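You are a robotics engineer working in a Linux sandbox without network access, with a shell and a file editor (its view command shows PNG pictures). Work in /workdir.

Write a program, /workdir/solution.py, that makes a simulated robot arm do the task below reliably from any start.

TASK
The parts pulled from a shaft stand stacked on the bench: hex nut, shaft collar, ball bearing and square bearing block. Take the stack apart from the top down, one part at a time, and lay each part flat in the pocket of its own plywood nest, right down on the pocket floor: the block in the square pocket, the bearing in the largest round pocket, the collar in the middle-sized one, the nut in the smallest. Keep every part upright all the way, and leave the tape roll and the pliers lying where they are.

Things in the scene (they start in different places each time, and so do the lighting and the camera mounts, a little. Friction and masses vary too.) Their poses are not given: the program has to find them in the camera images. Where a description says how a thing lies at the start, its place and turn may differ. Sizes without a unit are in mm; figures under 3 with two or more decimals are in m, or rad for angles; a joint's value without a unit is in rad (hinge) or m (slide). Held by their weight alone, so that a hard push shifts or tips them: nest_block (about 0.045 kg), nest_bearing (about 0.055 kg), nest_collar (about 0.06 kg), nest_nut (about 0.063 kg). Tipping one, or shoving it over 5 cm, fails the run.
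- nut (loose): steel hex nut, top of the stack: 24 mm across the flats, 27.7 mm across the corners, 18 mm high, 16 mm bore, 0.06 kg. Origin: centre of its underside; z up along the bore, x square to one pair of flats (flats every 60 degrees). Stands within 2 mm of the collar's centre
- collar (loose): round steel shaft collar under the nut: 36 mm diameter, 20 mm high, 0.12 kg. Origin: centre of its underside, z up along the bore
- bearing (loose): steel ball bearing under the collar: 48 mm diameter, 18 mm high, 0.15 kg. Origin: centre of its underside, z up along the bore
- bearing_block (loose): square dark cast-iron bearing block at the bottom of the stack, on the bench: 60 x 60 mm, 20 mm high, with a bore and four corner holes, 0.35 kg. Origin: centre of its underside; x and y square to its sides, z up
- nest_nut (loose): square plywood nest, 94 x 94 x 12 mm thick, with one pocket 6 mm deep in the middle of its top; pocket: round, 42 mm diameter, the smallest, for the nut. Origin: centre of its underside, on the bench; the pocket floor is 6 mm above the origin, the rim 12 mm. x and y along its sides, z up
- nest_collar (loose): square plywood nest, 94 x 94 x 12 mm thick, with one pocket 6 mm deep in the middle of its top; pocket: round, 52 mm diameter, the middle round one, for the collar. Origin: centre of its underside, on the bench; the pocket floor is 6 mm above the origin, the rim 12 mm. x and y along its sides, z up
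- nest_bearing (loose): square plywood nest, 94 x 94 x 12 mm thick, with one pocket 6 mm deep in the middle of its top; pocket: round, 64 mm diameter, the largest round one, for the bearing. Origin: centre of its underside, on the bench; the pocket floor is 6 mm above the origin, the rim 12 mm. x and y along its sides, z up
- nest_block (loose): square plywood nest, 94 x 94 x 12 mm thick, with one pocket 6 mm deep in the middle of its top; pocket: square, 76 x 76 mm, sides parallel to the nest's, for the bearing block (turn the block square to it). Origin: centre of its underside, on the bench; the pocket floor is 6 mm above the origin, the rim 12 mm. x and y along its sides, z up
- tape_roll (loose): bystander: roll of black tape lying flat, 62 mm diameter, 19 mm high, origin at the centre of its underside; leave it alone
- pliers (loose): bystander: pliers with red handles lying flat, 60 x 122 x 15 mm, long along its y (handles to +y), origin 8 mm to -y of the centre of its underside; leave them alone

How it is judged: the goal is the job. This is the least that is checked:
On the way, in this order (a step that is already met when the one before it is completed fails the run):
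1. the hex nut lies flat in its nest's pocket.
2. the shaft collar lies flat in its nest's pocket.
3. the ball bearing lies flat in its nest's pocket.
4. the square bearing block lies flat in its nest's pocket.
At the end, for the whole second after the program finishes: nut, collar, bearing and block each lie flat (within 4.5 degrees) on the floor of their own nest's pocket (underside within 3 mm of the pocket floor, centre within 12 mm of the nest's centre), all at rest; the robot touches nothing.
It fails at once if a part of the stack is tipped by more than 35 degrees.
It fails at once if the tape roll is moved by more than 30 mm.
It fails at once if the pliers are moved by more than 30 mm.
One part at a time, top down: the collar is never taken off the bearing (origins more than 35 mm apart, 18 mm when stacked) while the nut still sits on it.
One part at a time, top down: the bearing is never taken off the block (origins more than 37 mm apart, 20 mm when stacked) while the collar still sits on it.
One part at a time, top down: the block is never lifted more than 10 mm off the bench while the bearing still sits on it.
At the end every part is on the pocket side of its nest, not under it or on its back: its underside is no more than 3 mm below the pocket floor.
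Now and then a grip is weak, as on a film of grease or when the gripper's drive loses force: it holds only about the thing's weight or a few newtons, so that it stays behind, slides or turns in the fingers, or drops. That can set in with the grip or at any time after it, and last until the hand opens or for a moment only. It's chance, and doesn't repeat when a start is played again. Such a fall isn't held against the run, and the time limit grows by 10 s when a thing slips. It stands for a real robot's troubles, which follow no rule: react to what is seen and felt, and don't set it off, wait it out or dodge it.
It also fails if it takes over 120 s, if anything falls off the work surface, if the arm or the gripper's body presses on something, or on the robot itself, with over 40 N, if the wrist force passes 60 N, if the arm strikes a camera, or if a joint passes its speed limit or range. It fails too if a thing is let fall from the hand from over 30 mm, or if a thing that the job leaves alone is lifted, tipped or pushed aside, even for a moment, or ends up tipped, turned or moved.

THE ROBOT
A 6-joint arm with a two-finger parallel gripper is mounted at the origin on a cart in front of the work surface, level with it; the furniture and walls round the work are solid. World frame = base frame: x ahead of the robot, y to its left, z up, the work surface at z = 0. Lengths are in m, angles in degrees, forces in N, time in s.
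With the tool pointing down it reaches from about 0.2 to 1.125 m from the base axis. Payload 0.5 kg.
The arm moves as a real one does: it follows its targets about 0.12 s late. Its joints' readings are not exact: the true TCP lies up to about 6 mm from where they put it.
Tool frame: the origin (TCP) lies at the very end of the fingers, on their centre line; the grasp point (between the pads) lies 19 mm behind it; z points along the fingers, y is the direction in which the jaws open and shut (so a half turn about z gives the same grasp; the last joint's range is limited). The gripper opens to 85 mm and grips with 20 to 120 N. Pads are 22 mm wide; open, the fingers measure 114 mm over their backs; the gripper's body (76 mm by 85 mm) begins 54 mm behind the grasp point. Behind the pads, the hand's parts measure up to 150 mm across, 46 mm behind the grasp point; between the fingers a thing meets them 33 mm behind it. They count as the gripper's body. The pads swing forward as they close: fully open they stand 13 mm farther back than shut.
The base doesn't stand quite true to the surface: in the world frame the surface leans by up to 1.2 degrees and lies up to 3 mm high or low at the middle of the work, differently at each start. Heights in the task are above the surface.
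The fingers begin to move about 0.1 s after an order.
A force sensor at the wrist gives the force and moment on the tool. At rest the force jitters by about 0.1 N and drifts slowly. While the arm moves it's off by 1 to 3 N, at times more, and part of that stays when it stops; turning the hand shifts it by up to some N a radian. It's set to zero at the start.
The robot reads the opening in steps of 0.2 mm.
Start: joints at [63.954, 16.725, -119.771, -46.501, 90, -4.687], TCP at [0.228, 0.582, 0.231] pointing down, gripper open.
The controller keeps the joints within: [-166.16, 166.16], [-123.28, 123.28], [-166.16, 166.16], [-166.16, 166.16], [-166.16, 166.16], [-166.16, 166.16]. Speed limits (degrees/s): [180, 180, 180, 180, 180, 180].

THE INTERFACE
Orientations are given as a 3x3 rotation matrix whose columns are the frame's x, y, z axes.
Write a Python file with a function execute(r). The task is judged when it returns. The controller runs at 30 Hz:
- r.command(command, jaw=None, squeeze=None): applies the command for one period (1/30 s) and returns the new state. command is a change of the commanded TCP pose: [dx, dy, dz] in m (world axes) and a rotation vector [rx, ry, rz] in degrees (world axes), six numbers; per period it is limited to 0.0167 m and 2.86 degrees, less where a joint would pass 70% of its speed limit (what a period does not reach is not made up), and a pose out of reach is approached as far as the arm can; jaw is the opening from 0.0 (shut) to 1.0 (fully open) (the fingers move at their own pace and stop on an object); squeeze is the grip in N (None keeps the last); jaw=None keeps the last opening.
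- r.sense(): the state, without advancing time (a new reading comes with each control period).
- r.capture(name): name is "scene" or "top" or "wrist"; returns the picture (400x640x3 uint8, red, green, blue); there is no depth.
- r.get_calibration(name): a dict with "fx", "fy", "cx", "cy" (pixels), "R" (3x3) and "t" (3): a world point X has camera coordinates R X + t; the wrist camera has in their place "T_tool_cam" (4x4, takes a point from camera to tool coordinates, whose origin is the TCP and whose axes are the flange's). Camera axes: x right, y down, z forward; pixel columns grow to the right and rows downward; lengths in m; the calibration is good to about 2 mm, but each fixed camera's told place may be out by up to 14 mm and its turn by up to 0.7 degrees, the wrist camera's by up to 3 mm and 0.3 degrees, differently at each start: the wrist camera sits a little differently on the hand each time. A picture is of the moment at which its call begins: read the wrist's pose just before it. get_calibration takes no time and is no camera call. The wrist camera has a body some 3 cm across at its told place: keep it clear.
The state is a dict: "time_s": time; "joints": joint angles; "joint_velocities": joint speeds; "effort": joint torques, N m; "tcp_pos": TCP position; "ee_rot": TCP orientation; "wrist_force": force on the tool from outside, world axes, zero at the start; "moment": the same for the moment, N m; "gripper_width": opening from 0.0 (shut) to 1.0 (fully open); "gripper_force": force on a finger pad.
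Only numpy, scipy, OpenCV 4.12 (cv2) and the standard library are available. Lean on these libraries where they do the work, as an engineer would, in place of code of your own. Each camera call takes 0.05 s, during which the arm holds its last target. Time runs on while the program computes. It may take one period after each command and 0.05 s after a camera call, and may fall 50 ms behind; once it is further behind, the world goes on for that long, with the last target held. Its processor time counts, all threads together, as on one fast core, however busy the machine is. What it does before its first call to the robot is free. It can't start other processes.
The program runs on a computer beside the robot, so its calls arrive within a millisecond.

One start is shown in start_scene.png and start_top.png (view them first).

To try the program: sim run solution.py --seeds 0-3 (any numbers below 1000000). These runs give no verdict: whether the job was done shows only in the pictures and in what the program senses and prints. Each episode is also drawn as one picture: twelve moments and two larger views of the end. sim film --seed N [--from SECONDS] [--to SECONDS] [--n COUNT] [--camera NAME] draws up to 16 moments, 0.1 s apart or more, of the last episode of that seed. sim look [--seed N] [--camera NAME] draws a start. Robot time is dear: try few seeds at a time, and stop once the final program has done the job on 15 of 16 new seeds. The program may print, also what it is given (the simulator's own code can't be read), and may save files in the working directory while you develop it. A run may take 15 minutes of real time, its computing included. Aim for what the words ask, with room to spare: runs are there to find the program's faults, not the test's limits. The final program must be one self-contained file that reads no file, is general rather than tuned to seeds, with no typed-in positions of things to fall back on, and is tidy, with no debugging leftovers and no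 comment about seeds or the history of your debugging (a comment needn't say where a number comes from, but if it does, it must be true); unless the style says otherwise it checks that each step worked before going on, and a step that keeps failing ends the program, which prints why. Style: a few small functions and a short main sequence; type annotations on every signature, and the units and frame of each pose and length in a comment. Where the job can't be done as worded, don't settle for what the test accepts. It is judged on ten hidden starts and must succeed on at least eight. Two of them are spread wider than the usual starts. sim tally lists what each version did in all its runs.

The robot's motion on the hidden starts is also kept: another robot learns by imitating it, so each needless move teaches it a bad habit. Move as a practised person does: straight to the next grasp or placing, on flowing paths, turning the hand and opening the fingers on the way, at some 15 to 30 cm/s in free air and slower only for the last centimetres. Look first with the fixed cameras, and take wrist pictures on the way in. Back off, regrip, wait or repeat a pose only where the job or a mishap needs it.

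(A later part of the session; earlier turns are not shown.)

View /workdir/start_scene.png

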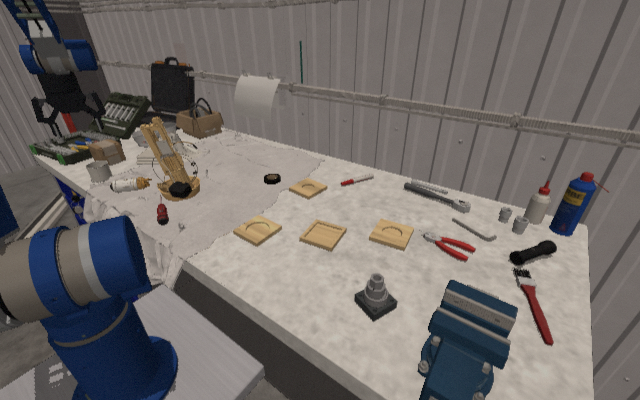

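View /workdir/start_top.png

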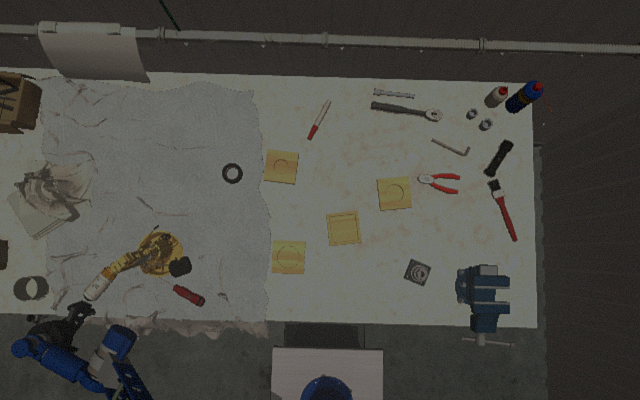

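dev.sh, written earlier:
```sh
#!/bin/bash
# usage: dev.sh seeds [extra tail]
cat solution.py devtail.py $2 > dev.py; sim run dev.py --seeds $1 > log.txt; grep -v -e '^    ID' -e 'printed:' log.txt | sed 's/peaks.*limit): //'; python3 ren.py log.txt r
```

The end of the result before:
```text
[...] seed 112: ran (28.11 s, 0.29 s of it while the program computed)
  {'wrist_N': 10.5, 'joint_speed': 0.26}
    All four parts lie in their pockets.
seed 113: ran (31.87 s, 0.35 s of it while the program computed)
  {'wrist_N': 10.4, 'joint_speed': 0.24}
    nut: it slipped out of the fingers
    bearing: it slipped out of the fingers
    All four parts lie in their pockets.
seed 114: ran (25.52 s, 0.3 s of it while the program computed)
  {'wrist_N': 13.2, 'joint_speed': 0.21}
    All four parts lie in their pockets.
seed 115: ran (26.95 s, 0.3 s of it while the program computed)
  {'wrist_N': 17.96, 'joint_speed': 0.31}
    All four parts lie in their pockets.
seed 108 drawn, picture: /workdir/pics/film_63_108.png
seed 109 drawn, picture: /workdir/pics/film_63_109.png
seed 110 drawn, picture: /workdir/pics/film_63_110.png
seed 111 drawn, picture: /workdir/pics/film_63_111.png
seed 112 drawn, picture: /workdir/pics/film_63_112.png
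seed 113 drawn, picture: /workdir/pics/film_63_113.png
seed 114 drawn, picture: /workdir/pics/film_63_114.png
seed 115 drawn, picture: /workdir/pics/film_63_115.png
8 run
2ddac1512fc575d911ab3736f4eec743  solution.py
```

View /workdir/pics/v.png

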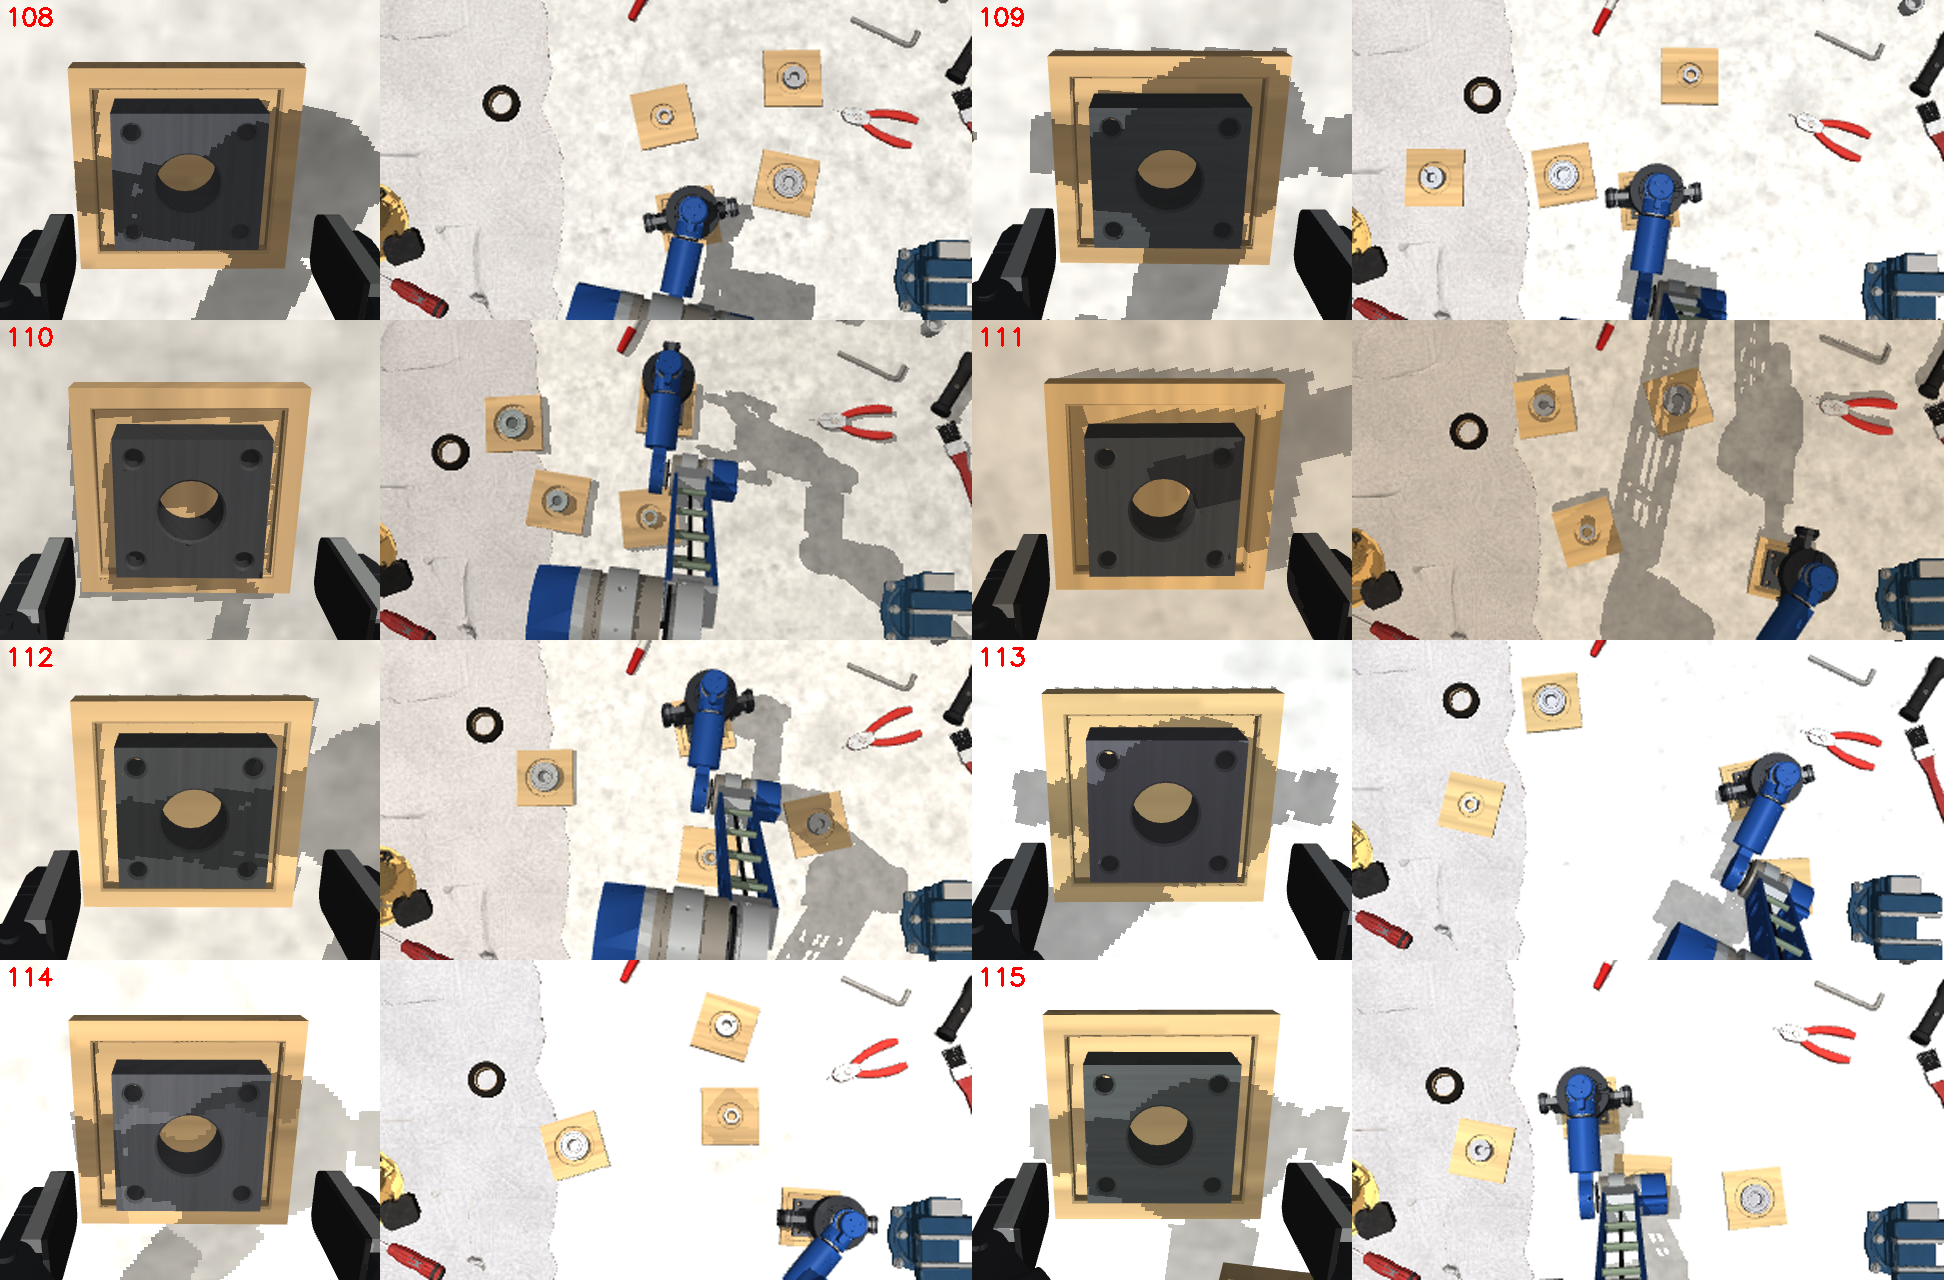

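```bash
cd /workdir; ./dev.sh 17-18 droptail.py; sim film --seed 113 --from 4.5 --to 8.5 --n 12 --camera wrist; sim tally | tail -15; python3 - <<'E'
import ast
t=ast.parse(open('/workdir/solution.py').read())
for n in ast.walk(t):
    if isinstance(n,ast.FunctionDef):
        if n.returns is None or any(a.annotation is None and a.arg!='self' for a in n.args.args): print('unannotated',n.name)
E
wc -l solution.py; md5sum solution.py; ls -t pics | head -3
```

```text
seed 17: ran (19.83 s, 0.62 s of it while the program computed)
  {'wrist_N': 7.44, 'joint_speed': 0.22}
    nut: it slipped out of the fingers
       at t 5.42 [469.9  54.3  82.4  -0.2]
    nut: it slipped out of the fingers
       at t 7.85 [466.4  54.6  84.    0.2]
    collar: it slipped out of the fingers
       at t 16.37 [480.1  -9.1  68.8   0.2]
    Stopped: the collar is not to be seen upright near where it was lost.
seed 18: ran (44.38 s, 4.56 s of it while the program computed)
  {'wrist_N': 12.81, 'joint_speed': 0.34}
    nut: it slipped out of the fingers
       at t 5.76 [622.8  81.8  91.8  41.3]
    collar: it slipped out of the fingers
       at t 18.13 [542.3 286.2  32.8  34.2]
    bearing: it slipped out of the fingers
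       at t 26.48 [443.4  61.4  54.3  34.1]
    bearing: it slipped out of the fingers
       at t 29.38 [423.4  54.   32.   34.1]
    block: it slipped out of the fingers
       at t 37.79 [ 573.2 -108.8   54.7   92.6]
    Stopped: the wrist camera does not show the block's nest.
seed 17 drawn, picture: /workdir/pics/film_65_17.png
seed 18 drawn, picture: /workdir/pics/film_65_18.png
2 run
picture: /workdir/pics/part_0_113.png
versions 1-1: 2 runs
version 2, probe0.py: 20 runs, on seeds 0-19; peak wrist force 0 N, highest fall 0 mm, largest shift of a thing to be left alone 0 mm
version 3, probe1.py: 2 runs, on seeds 10-11; peak wrist force 2 N, highest fall 0 mm, largest shift of a thing to be left alone 0 mm
version 4, dev.py: 2 runs, on seeds 0-1; peak wrist force 18 N, highest fall 2 mm, largest shift of a thing to be left alone 0 mm
version 5, dev.py: 3 runs, on seeds 2-4; peak wrist force 11 N, highest fall 0 mm, largest shift of a thing to be left alone 0 mm
version 6, dev.py: 4 runs, on seeds 0-3; peak wrist force 30 N, highest fall 0 mm, largest shift of a thing to be left alone 0 mm
version 7, dev.py: 3 runs, on seeds 5-7; peak wrist force 37 N, highest fall 44 mm, largest shift of a thing to be left alone 0 mm
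version 8, dev.py: 4 runs, on seeds 8-11; peak wrist force 15 N, highest fall 55 mm, largest shift of a thing to be left alone 0 mm
version 9, dev.py: 4 runs, on seeds 10-13; peak wrist force 13 N, highest fall 56 mm, largest shift of a thing to be left alone 0 mm
version 10, dev.py: 1 runs, on seeds 14; peak wrist force 21 N, highest fall 1 mm, largest shift of a thing to be left alone 0 mm
version 11, dev.py: 2 runs, on seeds 15-16; peak wrist force 11 N, highest fall 0 mm, largest shift of a thing to be left alone 0 mm
version 12, solution.py as it stands: 16 runs, on seeds 100-115; peak wrist force 18 N, highest fall 0 mm, largest shift of a thing to be left alone 0 mm
version 13, dev.py: 2 runs, on seeds 17-18; peak wrist force 13 N, highest fall 31 mm, largest shift of a thing to be left alone 0 mm
735 solution.py
2ddac1512fc575d911ab3736f4eec743  solution.py
part_0_113.png
film_65_18.png
film_65_17.png
```

```bash
cd /workdir && cat solution.py
```

```bash
cd /workdir && cat rep.py droptail.py dev.sh devtail.py; ls data pics | head -100; sim tally | tail -30
```

```text
"""Take the stack apart from the top down and lay each part in its own nest.

The top camera finds the stack and tells the nests apart. Wrist pictures on the way in correct
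each grasp and each placing, the wrist force finds the pocket floor, and a picture on the way up
checks the result. A part that slips is looked for and picked up again.

Units are m, rad, s and N. A pose is the array (x, y, z, yaw) in the world frame, unless its
comment names another frame. A thing's pose is that of the centre of its underside. The hand's
is that of the TCP with the tool pointing down, yaw being the heading of the tool's x axis.
"""
from __future__ import annotations

from collections import deque
from copy import copy
from dataclasses import dataclass
from itertools import product
from typing import Any, Iterable

import cv2
import numpy as np
from scipy.optimize import least_squares, linear_sum_assignment
from scipy.spatial.transform import Rotation

Array = np.ndarray
Edges = tuple[Array, Array]  # points (m) on a thing's edges and their unit tangents, in its frame


@dataclass(frozen=True)
class Shape:
    """An upright prism, in m: `width` across the flats, `sides` 0 for a round one."""
    name: str
    sides: int
    width: float
    height: float
    pocket: float = 0.0  # width of the pocket that it goes in
    holes: tuple[tuple[float, float, float], ...] = ()  # x, y and diameter of those in its top


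NUT = Shape("nut", 6, 0.024, 0.018, pocket=0.042, holes=((0, 0, 0.016),))
COLLAR = Shape("collar", 0, 0.036, 0.020, pocket=0.052, holes=((0, 0, 0.016),))
BEARING = Shape("bearing", 0, 0.048, 0.018, pocket=0.064, holes=((0, 0, 0.020),))
BLOCK = Shape("block", 4, 0.060, 0.020, pocket=0.076,
              holes=tuple(product((-0.022, 0.022), (-0.022, 0.022), (0.008,))))
NEST = Shape("nest", 4, 0.094, 0.012)
PARTS = (NUT, COLLAR, BEARING, BLOCK)  # top down
LEVEL = {NUT: 0.058, COLLAR: 0.038, BEARING: 0.020, BLOCK: 0.0}  # m, underside above the bench
FLOOR = 0.006  # m, a pocket's floor above the bench

RATE = 30  # control periods per s
FAST, SLOW, CREEP = 0.26, 0.10, 0.025 # m/s: free air, last centimetres, feeling for the floor
TURN = 1.0  # rad/s
RAMP = 0.45  # s to reach speed
HEADING = 0.35  # rad, the hand's favourite yaw: well within the last joint's range
ENTRY = 0.33  # m, world z of the TCP over the tall clutter beside the start pose
HEADROOM = 0.022  # m, kept above whatever is passed over
STROKE = 0.085  # m, full opening of the jaws
JAW_ROOM = 0.018  # m, opening beyond a part's width
GRIP_HEIGHT = 0.010  # m, fingertips above a part's underside, so they stay above the nest's rim
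GRIP_PLAY = 0.005  # m, by which the opening may differ from the width of a part in the grip
SQUEEZE = 60.0  # N
TOUCH = 5.0  # N, rise of the upward wrist force that counts as contact
GAP = 0.001  # m, least gap to the pocket's wall of a part that was felt to be on the floor
WIDE_GAP = 0.005  # m, for any other: a part that leans on the rim looks further in than it is
ATTEMPTS = 5  # at a step, before the program gives up
X, Y, Z, YAW = range(4)
UP = np.array([0.0, 0.0, 1.0, 0.0])
# Rotations (3x3): upright, then the ways in which a fallen part may lean on the edge of a nest.
LEANS = Rotation.from_rotvec([[0, 0, 0]] + [
    [tilt * np.cos(side), tilt * np.sin(side), 0]
    for tilt in (0.13, 0.26, 0.42) for side in np.arange(8) * np.pi / 4]).as_matrix()


class Mishap(Exception):
    """A step did not work, and the part is not in the hand."""


class GiveUp(Exception):
    """The job cannot go on."""


@dataclass
class Layout:
    """Latest known world poses of the parts and of each part's nest."""
    parts: dict[Shape, Array]
    nests: dict[Shape, Array]
    stack: set[Shape]  # the parts that still stand at their level in the stack

    def bench(self, pose: Array) -> float:
        """World z (m) of the bench near a pose: that of the closest nest."""
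        return min(self.nests.values(), key=lambda nest: distance(nest, pose))[Z]


# ---------------------------------------------------------------------------------- geometry

def distance(a: Array, b: Array) -> float:
    """Horizontal distance (m) between two poses."""
    return float(np.hypot(*(a - b)[:2]))


def placed(pose: Array, points: Array) -> Array:
    """Points (m) given in a thing's frame, in the frame of its pose."""
    c, s = np.cos(pose[YAW]), np.sin(pose[YAW])
    return points @ np.array([[c, s, 0], [-s, c, 0], [0, 0, 1]]) + pose[:3]


def local(pose: Array, points: Array) -> Array:
    """World points (m) in the frame of a thing at a world pose."""
    return placed(np.array([0, 0, 0, -pose[YAW]]), points - pose[:3])


def extents(shape: Shape, pose: Array, points: Array) -> Array:
    """How far (m) world points lie from the axis of a shape at a world pose, measured so that
    its outline lies at half its width."""
    return np.linalg.norm(local(pose, points)[:, :2], np.inf if shape.sides == 4 else 2, axis=1)


def outline(sides: int, width: float, z: float, count: int = 48) -> Edges:
    """A regular polygon, or a circle for 0 sides, round the z axis at height z (m)."""
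    k = np.arange(count) + 0.5
    angle, along = 2 * np.pi * k / count, np.zeros(count)
    if sides:
        side, share = np.divmod(k * sides / count, 1)
        angle, along = 2 * np.pi * side / sides, (2 * share - 1) * np.tan(np.pi / sides)
    normal = np.c_[np.cos(angle), np.sin(angle), np.zeros(count)]
    tangent = np.c_[-normal[:, 1], normal[:, 0], np.zeros(count)]
    return (normal + along[:, None] * tangent) * width / 2 + [0, 0, z], tangent


def hull(shape: Shape, pose: Array, margin: float) -> Array:
    """World points (m) that enclose a shape at a world pose, widened by a margin (m)."""
    foot = outline(shape.sides, shape.width + 2 * margin, 0.0)[0]
    return placed(pose, np.vstack([foot, foot + [0, 0, shape.height]]))


def tip_setback(opening: float) -> float:
    """How far (m) the fingertips stand behind the TCP at an opening (m): they swing on an arc."""
    link, shut = 0.057, -0.103  # a finger link's length (m), and the sine of its angle when shut
    return link * (np.sqrt(1 - shut ** 2) - np.sqrt(1 - (shut + opening / 2 / link) ** 2))


def square_to(shape: Shape, yaw: float, hand_yaw: float) -> float:
    """The hand's yaw (rad) that puts the jaws on the flats of a shape at `yaw`, turning little."""
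    if not shape.sides:
        return hand_yaw
    pitch, yaw = 2 * np.pi / shape.sides, yaw + np.pi / 2
    return yaw + pitch * round((0.8 * hand_yaw + 0.2 * HEADING - yaw) / pitch)


# ------------------------------------------------------------------------------------ vision

class View:
    """A picture; `camera` (4x4, m) takes camera points to the frame in which things are sought."""

    def __init__(self, image: Array, lens: dict[str, Any], camera: Array) -> None:
        self.eye = camera[:3, 3]
        pinhole = np.array([[lens["fx"], 0, lens["cx"]], [0, lens["fy"], lens["cy"]], [0, 0, 1]])
        self.projection = pinhole @ np.linalg.inv(camera)[:3]
        self.clear = np.zeros(image.shape[:2], np.uint8)  # 1 where nothing is in the way
        self.clear[6:-6, 6:-6] = 1
        # In linear light blur does not shift an edge. The bench is made white, so that neither
        # it nor the shadows on it have any yellowness.
        light = cv2.LUT(image, np.float32(np.linspace(0, 1, 256) ** 2.2))
        bench = np.median(light[::8, ::8].reshape(-1, 3), axis=0)
        self.rgb = cv2.transform(light, np.diag(1 / bench))
        self.tones = cv2.transform(self.rgb, np.array([[0.3, 0.5, 0.2], [0.5, 0.5, -1]]))
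        self.level = cv2.blur(self.tones[..., 0], (5, 5)) + 0.03  # contrast is relative to this

    def channels(self, shape: Shape) -> Array:
        """Brightness and yellowness; for a nest their ratio, which is the same on all its wood."""
        if shape is NEST:
            wood = self.tones[..., 1] / (self.tones[..., 0] + 0.02)
            usual = float(np.median(np.append(wood[wood > 0.25][::16], 0.5)))
            wood = np.clip(wood / usual, 0.3, 0.62)
            return cv2.merge([np.zeros_like(wood), wood])
        return self.tones

    def project(self, points: Array) -> Array:
        """Pixels (column, row) of points (m)."""
        pixels = cv2.perspectiveTransform(points.reshape(1, -1, 3), self.projection)
        return pixels.reshape(*points.shape[:-1], 2)

    def without(self, *bodies: Array) -> View:
        """This view, leaving out what lies behind the convex hull of each body's points (m)."""
        view = copy(self)
        view.clear = self.clear.copy()
        for body in bodies:
            cv2.fillConvexPoly(view.clear, cv2.convexHull(self.project(body).astype(np.int32)), 0)
        return view

    def edges(self, shape: Shape, pose: Array, lean: Array) -> Edges:
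        """The edges that show of a shape at a pose, turned by `lean` (3x3) about its middle."""
        width = shape.width * (1.0 if shape.sides else 0.987)  # a round part's side is faceted
        top, tangent = outline(shape.sides, width, shape.height, 72)
        foot, middle = top * [1, 1, 0], np.array([0, 0, shape.height / 2])
        sight = (local(pose, self.eye) - middle) @ lean + middle - foot
        facing = sight[:, X] * tangent[:, Y] > sight[:, Y] * tangent[:, X]
        # The silhouette counts most: the top's inner edge is often faint, and on a nest unseen.
        shown = ~facing | ((np.arange(len(top)) % 2 == 0) & (shape is not NEST))
        pieces = [(top[shown], tangent[shown]), (foot[facing], tangent[facing])]
        for x, y, diameter in shape.holes:
            rim, along = outline(0, diameter, shape.height, round(diameter / 0.0008))
            pieces.append((rim + [x, y, 0], along))
        points, tangents = map(np.vstack, zip(*pieces))
        return (points - middle) @ lean.T + middle, tangents @ lean.T

    def draw(self, edges: Edges, pose: Array) -> tuple[Array, Array]:
        """Pixels of a thing's edges at a pose, and their unit normals in the picture."""
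        pixels = self.project(placed(pose, edges[0]))
        along = self.project(placed(pose, edges[0] + 1e-3 * edges[1])) - pixels
        return pixels, along[:, ::-1] * [1, -1] / np.linalg.norm(along, axis=1, keepdims=True)


def sample(image: Array, pixels: Array) -> Array:
    """An image's values at a two-dimensional array of pixels (column, row)."""
    return cv2.remap(image, np.asarray(pixels, np.float32), None, cv2.INTER_LINEAR)


def grid(reach: float, step: float) -> Array:
    """A square grid of horizontal shifts (x, y, 0), up to `reach` (m) each way."""
    ticks = np.arange(-reach, reach + step / 2, step)
    return np.stack(np.meshgrid(ticks, ticks, [0.0], indexing="ij"), axis=-1)[:, :, 0]


def edge_field(view: View, channels: Array) -> Array:
    """For each pixel a vector at twice the gradient's angle, of length 1 on a distinct edge."""
    smooth = cv2.GaussianBlur(channels, (0, 0), 1.2)
    gx, gy = cv2.Sobel(smooth, -1, 1, 0, scale=1 / 8), cv2.Sobel(smooth, -1, 0, 1, scale=1 / 8)
    xx, yy, xy = (both[..., 0] + both[..., 1] for both in (gx * gx, gy * gy, gx * gy))
    weight = view.clear / (xx + yy + (0.02 * view.level) ** 2)
    return cv2.merge([(xx - yy) * weight, 2 * xy * weight])


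def slide(view: View, field: Array, edges: Edges, pose: Array, reach: float) -> tuple[Array, float]:
    """The pose, up to `reach` (m) sideways from a given one, at which a thing's edges run most
    nearly as the picture's do, and how nearly: 1 at best."""
    shifts = grid(reach, np.clip(reach / 10, 0.0008, 0.001 + reach / 60)).reshape(-1, 3)
    points, (nx, ny) = placed(pose, edges[0]), np.float32(view.draw(edges, pose)[1].T)
    moved = np.tile(np.float32(shifts), len(points)) + np.float32(points).ravel()
    seen = sample(field, view.project(moved.reshape(len(shifts), -1, 3))).reshape(len(shifts), -1)
    scores = seen @ np.c_[nx * nx - ny * ny, 2 * nx * ny].ravel() / len(points)
    return pose + np.r_[shifts[scores.argmax()], 0], float(scores.max())


def nearest_edges(view: View, channels: Array, pixels: Array, normals: Array,
                  span: int) -> tuple[Array, Array]:
    """The picture's edge within `span` pixels of each pixel along its normal, and its weight."""
    offsets = np.arange(-span - 1, span + 1.1, 0.5)
    lines = pixels[:, None] + offsets[:, None] * normals[:, None]
    tangents = normals[:, None, ::-1] * [1, -1]
    profile = sum(sample(channels, lines + k * tangents) for k in (-1, 0, 1)) / 3
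    slope, offsets = np.linalg.norm(profile[:, 2:] - profile[:, :-2], axis=2), offsets[2:-2]
    before, at, after = slope[:, :-2], slope[:, 1:-1], slope[:, 2:]
    peaks = at * ((at >= before) & (at > after))
    best = np.arange(len(pixels)), (peaks * np.exp(-2 * (offsets / span) ** 2)).argmax(axis=1)
    fine = 0.25 * (before - after)[best] / np.minimum((before - 2 * at + after)[best], -1e-9)
    level, clear = (sample(image, pixels[:, None])[:, 0] for image in (view.level, view.clear))
    weights = np.minimum(peaks[best] / (0.1 * level + 1e-6), 1) * clear
    return pixels + (offsets[best[1]] + np.clip(fine, -0.5, 0.5))[:, None] * normals, weights


def refine(view: View, channels: Array, edges: Edges, guess: Array, doubt: Array) -> Array:
    """Fit a pose to the picture's edges; `doubt` is the spread of the guess (m, m, m, rad)."""
    smooth, change = cv2.GaussianBlur(channels, (0, 0), 0.7), np.zeros(4)
    for span in (4, 3, 2):  # pixels
        pixels, normals = view.draw(edges, guess + change * doubt)
        targets, weights = nearest_edges(view, smooth, pixels, normals, span)

        def misfit(trial: Array) -> Array:
            drawn = view.project(placed(guess + trial * doubt, edges[0]))
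            gaps = ((drawn - targets) * normals).sum(axis=1) / (span ** 2 / 10)
            return np.r_[weights * np.sign(gaps) * np.sqrt(np.log1p(gaps ** 2)), trial]

        change = least_squares(misfit, change, max_nfev=8).x
    return guess + change * doubt


def locate(view: View, shape: Shape, guesses: list[Array], reach: float, z_doubt: float = 1e-4,
           leans: Array = LEANS[:1]) -> tuple[Array, float]:
    """World pose of a shape within `reach` (m) of one of some guessed poses, and how well it
    matches; `z_doubt` (m) is how far out the guesses' heights may be."""
    channels = view.channels(shape)
    field = edge_field(view, channels)
    tries = [(*slide(view, field, view.edges(shape, guess, lean), guess, reach), lean)
             for guess, lean in product(guesses, leans)]
    pose, _, lean = max(tries, key=lambda found: found[1])
    edges = view.edges(shape, pose, lean)
    doubt = np.array([0.004, 0.004, z_doubt, 0.1 if shape.sides else 1e-6])
    return slide(view, field, edges, refine(view, channels, edges, pose, doubt), 0.0)


def variants(pose: Array, rises: Iterable[float], turns: Iterable[float] = (0.0,)) -> list[Array]:
    """A pose raised by each of some heights (m) and turned by each of some angles (rad)."""
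< truncated lines 293-430 >
...6) / 2

    def step(self) -> None:
        """Carry out one period of the plan, watching the grip."""
        change, self.plan = self.plan[:1].sum(axis=0), self.plan[1:]
        self.target = self.target + change
        self.state = self.r.command([*change[:3], 0.0, 0.0, np.degrees(change[YAW])],
                                    jaw=self.jaw / STROKE, squeeze=SQUEEZE)
        self.forces.append(self.state["wrist_force"][Z])
        # The fingers flex in on a part that has slid towards their tips, yet still hold it.
        if self.held and self.opening() < self.held.width - 2 * GRIP_PLAY:
            raise Mishap("it slipped out of the fingers")

    def run(self, periods: int | None = None) -> None:
        """Carry out some periods of the plan, or all of it."""
        for _ in range(len(self.plan) if periods is None else periods):
            self.step()

    def run_until_touch(self) -> bool:
        """Carry out the plan, but stop where the hand or its load meets something below."""
        for _ in range(len(self.plan) + 2):
            self.step()
            early = self.pose()[Z] - self.goal()[Z] > 0.015  # where contact is not expected
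            if self.forces[-1] - np.median(self.forces) > (2 * TOUCH if early else TOUCH):
                self.brake()
                return True
        return False

    def work_jaws(self, opening: float, enough: float) -> bool:
        """Order an opening (m); return whether the jaws pass `enough` (m) before they stall."""
        self.jaw, sense = opening, np.sign(opening - self.opening())
        for period in range(RATE):
            before = self.opening()
            self.step()
            if (self.opening() - enough) * sense > 0:
                return True
            if period > 4 and abs(self.opening() - before) < 0.0005:
                break
        return False

    def look(self) -> View:
        """A wrist picture in the world frame, with the hand and its load masked out."""
        self.state, tool = self.r.sense(), np.eye(4)
        tool[:3, :3], tool[:3, 3] = self.state["ee_rot"], self.state["tcp_pos"]
        view = View(self.r.capture("wrist"), self.r.get_calibration("wrist"), tool @ self.mount)
        half, tip = self.opening() / 2, 0.001 - tip_setback(self.opening())
        spans = (((half, half + 0.013), (tip, -0.06)), ((-half, -half - 0.013), (tip, -0.06)),
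                 ((-0.08, 0.08), (-0.052, -0.09)))  # tool y and z (m) of the fingers and knuckles
        bodies = [np.array(list(product((-0.013, 0.013), *span))) @ tool[:3, :3].T + tool[:3, 3]
                  for span in spans]
        if self.held:
            bodies.append(hull(self.held, self.pose() - hang(self.held) * UP, 0.004))
        return view.without(*bodies)


def hang(part: Shape) -> float:
    """Height (m) of the TCP above the underside of a part in the grip."""
    return GRIP_HEIGHT - tip_setback(part.width)


def safe_height(layout: Layout, held: Shape | None, start: Array, end: Array) -> float:
    """World z (m) at which the TCP and its load clear everything between two poses."""
    line = np.linspace(start, end, 30)
    tops = [max(layout.bench(start), layout.bench(end)) + FLOOR + BLOCK.height]
    tops += [pose[Z] + part.height for part, pose in layout.parts.items()
             if part is not held and np.hypot(*(line - pose)[:, :2].T).min() < 0.07]
    return max(tops) + HEADROOM + (hang(held) if held else 0.0)


def swoop(arm: Arm, layout: Layout, goal: Array) -> None:
    """Plan one arc up, across and down to a pose, and follow it until the hand is above that."""
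    start = arm.goal()
    lifted = arm.rise(safe_height(layout, arm.held, start, goal))
    above = np.r_[goal[:2], safe_height(layout, arm.held, (3 * start + goal) / 4, goal), goal[YAW]]
    arm.shift(above - arm.goal(), delay=round(0.45 * lifted))
    arrival = len(arm.plan)
    arm.shift(goal - above, SLOW, delay=arrival - 10)
    arm.run(arrival)


# ------------------------------------------------------------------------------- the steps

def sight_stack(view: View, layout: Layout, reach: float) -> bool:
    """Update the stack's poses from the block, if that is within `reach` (m) of its place."""
    old, turns = layout.parts[BLOCK], (-0.05, 0.05) if reach > 0.01 else (0.0,)
    guesses = variants(old, np.linspace(-0.012, 0.012, 7), turns)
    new, score = locate(view, BLOCK, guesses, reach, 0.006)
    if score < 0.45:
        return False
    for part in layout.stack:
        layout.parts[part] = layout.parts[part] + new - old
    if NUT in layout.stack:  # the survey's error is much the same all over the bench
        for part in PARTS:
            layout.nests[part] = layout.nests[part] + (new - old) * [1, 1, 1, 0]
    return True


def sight_nest(view: View, layout: Layout, part: Shape, reach: float) -> bool:
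    """Update the pose of a part's nest, if that is within `reach` (m) of its place. A wide
    search allows for a turned nest too, and has to show more of it."""
    turns, least = (np.linspace(-0.3, 0.3, 7), 0.5) if reach > 0.025 else ((0.0,), 0.28)
    depth = min(0.8 * reach, 0.016)
    guesses = variants(layout.nests[part], np.arange(-depth, depth + 0.001, 0.0032), turns)
    pose, score = locate(view, NEST, guesses, reach, depth / 2)
    if score > least:
        layout.nests[part] = pose
    return score > least


def sight_fallen(view: View, part: Shape, guess: Array) -> tuple[Array, float]:
    """World pose of a part that may be leaning, close to a guessed pose, and how well it matches."""
    turns = (-0.1, 0.0, 0.1) if part.sides else (0.0,)
    guesses = variants(guess, np.linspace(-0.012, 0.012, 5), turns)
    upright = locate(view, part, guesses, 0.008, 0.004)
    leaning = locate(view, part, guesses, 0.008, 0.004, LEANS)
    return leaning if leaning[1] > upright[1] + 0.05 else upright


def find_again(view: View, layout: Layout, part: Shape, spot: Array, reach: float) -> bool:
    """Update the pose of a part that was lost within `reach` (m) of a pose, if it is to be seen."""
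    last, distinct = layout.parts[part], 0.6
    if part in layout.stack:
        pose, score = locate(view, part, variants(last, [0], all_turns(part)), 0.03)
        left_behind = distance(spot, last) < 0.015 and distance(pose, last) < 0.008
        if score > (0.35 if left_behind and part is not BLOCK else distinct):
            layout.parts[part] = pose
            return True
    view = view.without(*(hull(other, layout.parts[other], 0.0) for other in layout.stack - {part}))
    guesses = variants(np.r_[spot[:2], layout.bench(spot), 0], (-0.004, 0.008, 0.02), all_turns(part))
    pose, score = sight_fallen(view, part, locate(view, part, guesses, reach, 0.006)[0])
    if score > distinct:
        layout.parts[part] = pose
        layout.stack.discard(part)
    return score > distinct


def enter(arm: Arm, layout: Layout) -> None:
    """Arc over the clutter towards the stack, and correct the survey by a look on the way down."""
    nut = layout.parts[NUT]
    arm.jaw = NUT.width + JAW_ROOM
    arm.rise(ENTRY)
    above = np.r_[nut[:2], ENTRY - 0.07, HEADING]
    arrival = arm.shift(above - arm.goal(), delay=6)
    arm.shift((nut[Z] + NUT.height + HEADROOM - above[Z]) * UP, 0.2, delay=arrival - 14)
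    arm.run(arrival + 3)
    view = arm.look()
    if not sight_stack(view, layout, 0.04):
        raise GiveUp("the wrist camera does not show the stack where the top camera did")
    guesses = variants(layout.parts[NUT], [0], all_turns(NUT))
    layout.parts[NUT] = locate(view, NUT, guesses, 0.006)[0]


def finger_room(layout: Layout, part: Shape, yaw: float) -> float:
    """Least gap (m) from the fingertips, open round a part at a hand's yaw (rad), to anything
    that stands as high as they do."""
    pose, across = layout.parts[part], part.width / 2 + np.array([0, JAW_ROOM / 2 + 0.01])
    corners = np.array(list(product((-0.011, 0, 0.011), [*across, *-across], [0])))
    tips = placed(np.r_[pose[:3], yaw], corners)
    things = [(NEST, nest) for nest in layout.nests.values()] + list(layout.parts.items())
    return min((extents(shape, at, tips).min() - shape.width / 2 for shape, at in things
                if shape is not part and at[Z] + shape.height > pose[Z] + GRIP_HEIGHT - 0.003),
               default=np.inf)


def roomy_yaw(layout: Layout, part: Shape, hand_yaw: float) -> float:
    """The hand's yaw (rad) nearest to a given one at which the fingers fit round a fallen part."""
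    step = 2 * np.pi / (part.sides or 24)
    yaws = square_to(part, layout.parts[part][YAW], hand_yaw) + step * np.arange(-6, 7)
    return max(yaws[np.abs(yaws - HEADING) < 1.65], key=lambda yaw: (
        min(finger_room(layout, part, yaw), 0.005) - 0.001 * abs(yaw - hand_yaw)))


def grasp_pose(layout: Layout, part: Shape, hand_yaw: float) -> Array:
    """The hand's pose, near a yaw (rad), for gripping a part; higher if a nest is in the way."""
    pose = layout.parts[part]
    yaw = square_to(part, pose[YAW], hand_yaw)
    cramped = part not in layout.stack and finger_room(layout, part, yaw) < 0
    return np.r_[pose[:2], pose[Z] + hang(part) + (0.004 if cramped else 0.0), yaw]


def release_pose(layout: Layout, part: Shape, hand_yaw: float) -> Array:
    """The hand's pose, near a yaw (rad), at which a held part rests on its pocket's floor."""
    nest = layout.nests[part]
    yaw = square_to(NEST, nest[YAW], hand_yaw) if part is BLOCK else hand_yaw
    return np.r_[nest[:2], nest[Z] + FLOOR + hang(part), yaw]


def pick(arm: Arm, layout: Layout, part: Shape) -> None:
    """Go to a part, correcting the aim by a picture from just above it, and grip it."""
    arm.jaw, stacked = part.width + JAW_ROOM, part in layout.stack
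    yaw = arm.goal()[YAW] if stacked else roomy_yaw(layout, part, arm.goal()[YAW])
    swoop(arm, layout, grasp_pose(layout, part, yaw))
    view = arm.look()
    if stacked:
        sight_stack(view, layout, 0.008)
        pose, score = locate(view, part, variants(layout.parts[part], [0], all_turns(part)), 0.008)
    else:
        pose, score = sight_fallen(view, part, layout.parts[part])
    if score < 0.3:
        raise Mishap("it is not where it was last seen")
    layout.parts[part] = pose
    arm.shift(grasp_pose(layout, part, arm.goal()[YAW]) - arm.goal())
    if arm.run_until_touch():
        raise Mishap("the fingers came down on something")
    arm.work_jaws(0.0, part.width - GRIP_PLAY)
    if abs(arm.opening() - part.width) > GRIP_PLAY:
        raise Mishap(f"the jaws closed to {arm.opening() * 1000:.0f} mm")
    arm.held, arm.target = part, arm.pose()


def place(arm: Arm, layout: Layout, part: Shape) -> bool:
    """Carry the held part to its nest and feel for the pocket floor; return whether the hand
    got right down."""
    above, beyond = 0.008 * UP, 0.002 * UP  # m over and under the floor: where the hand creeps
    swoop(arm, layout, release_pose(layout, part, arm.goal()[YAW]) + above)
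    if not sight_nest(arm.look(), layout, part, 0.02):
        arm.brake()
        arm.rise(arm.goal()[Z] + 0.08)
        arm.run()
        if not sight_nest(arm.look(), layout, part, 0.06):
            raise GiveUp(f"the wrist camera does not show the {part.name}'s nest")
        swoop(arm, layout, release_pose(layout, part, arm.goal()[YAW]) + above)
    goal = release_pose(layout, part, arm.goal()[YAW])
    arm.shift(goal + above - arm.goal())
    arm.shift(-above - beyond, CREEP, delay=len(arm.plan) - 8)
    arm.run_until_touch()
    return arm.pose()[Z] < goal[Z] + 0.004


def let_go(arm: Arm, layout: Layout, part: Shape) -> None:
    """Open the hand and start upwards, to the height for the way back to the stack."""
    arm.held = None
    layout.stack.discard(part)
    layout.parts[part] = arm.pose() - hang(part) * UP + [0, 0, 0, np.pi / 2]
    for _ in range(ATTEMPTS):
        if arm.work_jaws(part.width + JAW_ROOM, part.width + 0.007):
            onward = layout.parts[BLOCK]
            arm.run(round(0.65 * arm.rise(safe_height(layout, None, arm.goal(), onward))))
            return
        arm.work_jaws(0.0, part.width - GRIP_PLAY)  # the fingertips are caught in the pocket
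        arm.rise(arm.goal()[Z] + 0.003)
        arm.run()
    raise GiveUp(f"the jaws do not open to let go of the {part.name}")


def seated(view: View, layout: Layout, part: Shape, margin: float) -> bool:
    """Whether a picture shows a part in its pocket, at least `margin` (m) from the wall."""
    nest = layout.nests[part]
    guess = np.r_[nest[:2], nest[Z] + FLOOR, layout.parts[part][YAW]]
    pose, score = locate(view, part, [guess], 0.010)
    gap = part.pocket / 2 - extents(part, nest, hull(part, pose, 0.0)).max()
    if score < 0.45 or gap < margin:
        return False
    layout.parts[part] = pose
    return True


def recover(arm: Arm, layout: Layout, part: Shape) -> bool:
    """Stop and find a part again below the hand; return whether it lies well in its pocket."""
    spot, arm.held = arm.pose(), None
    arm.brake()
    # Height above the bench, reach round the spot and opening (m): a near look, then a wide one.
    for height, reach, jaw in ((0.08, 0.06, part.width + JAW_ROOM), (0.17, 0.12, STROKE)):
        arm.jaw, z = jaw, max(layout.bench(spot) + height, spot[Z])
        arm.shift(np.r_[spot[:2], z, spot[YAW]] - arm.goal())
        arm.run(len(arm.plan) + 5)
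        view = arm.look()
        if find_again(view, layout, part, spot, reach):
            for other in PARTS:  # the fall may have knocked a nest
                if distance(layout.parts[part], layout.nests[other]) < 0.12:
                    sight_nest(view, layout, other, 0.03)
            return (distance(layout.parts[part], layout.nests[part]) < 0.01
                    and seated(view, layout, part, WIDE_GAP))
    raise GiveUp(f"the {part.name} is not to be seen upright near where it was lost")


def transfer(arm: Arm, layout: Layout, part: Shape) -> None:
    """Bring one part into its pocket, trying again after a mishap."""
    for _ in range(ATTEMPTS):
        try:
            pick(arm, layout, part)
            right_down = place(arm, layout, part)
            let_go(arm, layout, part)
            view = arm.look()
            sight_nest(view, layout, part, 0.004)
            if seated(view, layout, part, GAP if right_down else WIDE_GAP):
                return
            raise Mishap("it is not clearly within its pocket")
        except Mishap as mishap:
            print(f"{part.name}: {mishap}")
            if recover(arm, layout, part):
                return
    raise GiveUp(f"the {part.name} is not in its pocket after {ATTEMPTS} attempts")


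def execute(r: Any) -> None:
    """Do the job with the robot `r`."""
    try:
        layout, arm = survey(r), Arm(r)
        enter(arm, layout)
        for part in PARTS:
            transfer(arm, layout, part)
        arm.run()
        print("All four parts lie in their pockets.")
    except GiveUp as reason:
        print(f"Stopped: {reason}.")
```

```text
import pickle,sys,numpy as np,cv2
np.set_printoptions(precision=1,suppress=True,linewidth=200)
mm=lambda p:np.r_[p[:3]*1e3,np.degrees(p[3])]
d=pickle.load(open(f'data/r{sys.argv[1]}.pkl','rb'));L=d['log']
ims=[(255*(p[2]/255)**.8).astype('u1') for p in d['pics']]
for e in d['ev']:
    if e[1]<2: continue
    t=L[min(e[2],len(L))-1][2]['time_s']
    if e[0]=='fit':
        print(f'{t:5.1f} pic{e[1]} fit w{e[7]*1e3:.0f}',mm(e[3]),round(e[4],2),'lean' if np.size(e[6])==1 and e[6]>1 else '')
        for p in e[5]: cv2.circle(ims[e[1]],tuple(p.round().astype(int).tolist()),1,(0,255,0),-1)
    else: print(f'{t:5.1f}',e[0],mm(e[3]),e[4],e[5] if e[0]=='touch' else '')
idx=eval(sys.argv[2]) if len(sys.argv)>2 else range(2,len(ims))
out=[]
for i in idx:
    im=ims[i][:,100:580].copy();cv2.putText(im,f"{i} t{d['pics'][i][1]['time_s']:.1f}",(5,20),0,.6,(255,0,0),2);out.append(im)
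while len(out)%4: out.append(out[0]*0)
cv2.imwrite('pics/v.png',np.vstack([np.hstack(out[i:i+4]) for i in range(0,len(out),4)])[...,::-1])
# test only: loosen the jaws once per part somewhere along the carry
_place=place;_D={'done':set(),'at':None}
def place(arm,layout,part):
    rng=np.random.default_rng(int(_R.pics[0][2].sum())+len(part.name)+int(part.width*1e3))
    if part not in _D['done']:
        _D['done'].add(part);n=(distance(layout.parts[part],layout.nests[part])/FAST+.9)*30
        _D['at']=len(_R.log)+int(rng.uniform(8,n));_D['w']=part.width
    return _place(arm,layout,part)
def HOOK(s,k):
    if _D['at'] is not None and 0<=len(s.log)-_D['at']<3: k=dict(k,jaw=(_D['w']+.002)/STROKE)
    return k
#!/bin/bash
# usage: dev.sh seeds [extra tail]
cat solution.py devtail.py $2 > dev.py; sim run dev.py --seeds $1 > log.txt; grep -v -e '^    ID' -e 'printed:' log.txt | sed 's/peaks.*limit): //'; python3 ren.py log.txt r

# ---- development wrapper: logs states, pictures and fits
import pickle, hashlib, time
np.set_printoptions(precision=1, suppress=True, linewidth=200)
_mm = lambda p: np.r_[p[:3] * 1e3, np.degrees(p[3])]
class _Rec:
    def __init__(s, r): s.r = r; s.log = []; s.pics = []; s.cal = {n: r.get_calibration(n) for n in ('top', 'wrist')}; s.ev = []
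    def command(s, c, **k):
        k = HOOK(s, k); st = s.r.command(c, **k); s.log.append((np.array(c), k, st)); return st
    def sense(s): return s.r.sense()
    def get_calibration(s, n): return s.r.get_calibration(n)
    def capture(s, n):
        st = s.r.sense(); im = s.r.capture(n); s.pics.append((n, st, im)); return im
def HOOK(s, k): return k
_execute, _locate, _touch, _recover = execute, locate, Arm.run_until_touch, recover
def locate(view, shape, guesses, reach, z_doubt=1e-4, leans=LEANS[:1]):
    p, sc = _locate(view, shape, guesses, reach, z_doubt, leans)
    _R.ev.append(('fit', len(_R.pics) - 1, len(_R.log), p, sc, view.draw(view.edges(shape, p, LEANS[0]), p)[0], len(leans), shape.width)); return p, sc
def _t(s):
    o = _touch(s); _R.ev.append(('touch', len(_R.pics) - 1, len(_R.log), s.pose(), o, s.held and s.held.name)); return o
Arm.run_until_touch = _t
def recover(arm, layout, part):
    _R.ev.append(('recover', len(_R.pics), len(_R.log), arm.pose(), part.name, {p.name: v for p, v in layout.parts.items()}, {p.name: v for p, v in layout.nests.items()}, arm.mount)); print('   at t', round(arm.state['time_s'], 2), _mm(arm.pose()))
    return _recover(arm, layout, part)
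def execute(r):
    global _R
    _R = _Rec(r)
    try: _execute(_R)
    finally:
        h = hashlib.md5(_R.pics[0][2].tobytes()).hexdigest()[:6]; print('ID', h)
        pickle.dump(dict(log=_R.log, pics=_R.pics, cal=_R.cal, ev=_R.ev), open(f'/workdir/data/p_{h}.pkl', 'wb'))
data:
p10.pkl
p11.pkl
r0.pkl
r1.pkl
r10.pkl
r11.pkl
r12.pkl
r13.pkl
r14.pkl
r15.pkl
r16.pkl
r17.pkl
r18.pkl
r2.pkl
r3.pkl
r4.pkl
r5.pkl
r6.pkl
r7.pkl
r8.pkl
r9.pkl
s0.pkl
s1.pkl
s10.pkl
s11.pkl
s12.pkl
s13.pkl
s14.pkl
s15.pkl
s16.pkl
s17.pkl
s18.pkl
s19.pkl
s2.pkl
s3.pkl
s4.pkl
s5.pkl
s6.pkl
s7.pkl
s8.pkl
s9.pkl

pics:
crops.png
film_24_10.png
film_24_11.png
film_26_0.png
film_26_1.png
film_29_2.png
film_29_3.png
film_29_4.png
film_33_0.png
film_33_1.png
film_33_2.png
film_33_3.png
film_36_5.png
film_36_6.png
film_36_7.png
film_40_10.png
film_40_11.png
film_40_8.png
film_40_9.png
film_44_10.png
film_44_11.png
film_44_12.png
film_44_13.png
film_45_14.png
film_47_15.png
film_47_16.png
film_55_100.png
film_55_101.png
film_55_102.png
film_55_103.png
film_55_104.png
film_55_105.png
film_55_106.png
film_55_107.png
film_63_108.png
film_63_109.png
film_63_110.png
film_63_111.png
film_63_112.png
film_63_113.png
film_63_114.png
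film_63_115.png
film_65_17.png
film_65_18.png
look_1.png
look_2.png
look_3.png
look_4.png
part_0_113.png
tops.png
v.png
v2.png
versions 1-1: 2 runs
version 2, probe0.py: 20 runs, on seeds 0-19; peak wrist force 0 N, highest fall 0 mm, largest shift of a thing to be left alone 0 mm
version 3, probe1.py: 2 runs, on seeds 10-11; peak wrist force 2 N, highest fall 0 mm, largest shift of a thing to be left alone 0 mm
version 4, dev.py: 2 runs, on seeds 0-1; peak wrist force 18 N, highest fall 2 mm, largest shift of a thing to be left alone 0 mm
version 5, dev.py: 3 runs, on seeds 2-4; peak wrist force 11 N, highest fall 0 mm, largest shift of a thing to be left alone 0 mm
version 6, dev.py: 4 runs, on seeds 0-3; peak wrist force 30 N, highest fall 0 mm, largest shift of a thing to be left alone 0 mm
version 7, dev.py: 3 runs, on seeds 5-7; peak wrist force 37 N, highest fall 44 mm, largest shift of a thing to be left alone 0 mm
version 8, dev.py: 4 runs, on seeds 8-11; peak wrist force 15 N, highest fall 55 mm, largest shift of a thing to be left alone 0 mm
version 9, dev.py: 4 runs, on seeds 10-13; peak wrist force 13 N, highest fall 56 mm, largest shift of a thing to be left alone 0 mm
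version 10, dev.py: 1 runs, on seeds 14; peak wrist force 21 N, highest fall 1 mm, largest shift of a thing to be left alone 0 mm
version 11, dev.py: 2 runs, on seeds 15-16; peak wrist force 11 N, highest fall 0 mm, largest shift of a thing to be left alone 0 mm
version 12, solution.py as it stands: 16 runs, on seeds 100-115; peak wrist force 18 N, highest fall 0 mm, largest shift of a thing to be left alone 0 mm
version 13, dev.py: 2 runs, on seeds 17-18; peak wrist force 13 N, highest fall 31 mm, largest shift of a thing to be left alone 0 mm
```

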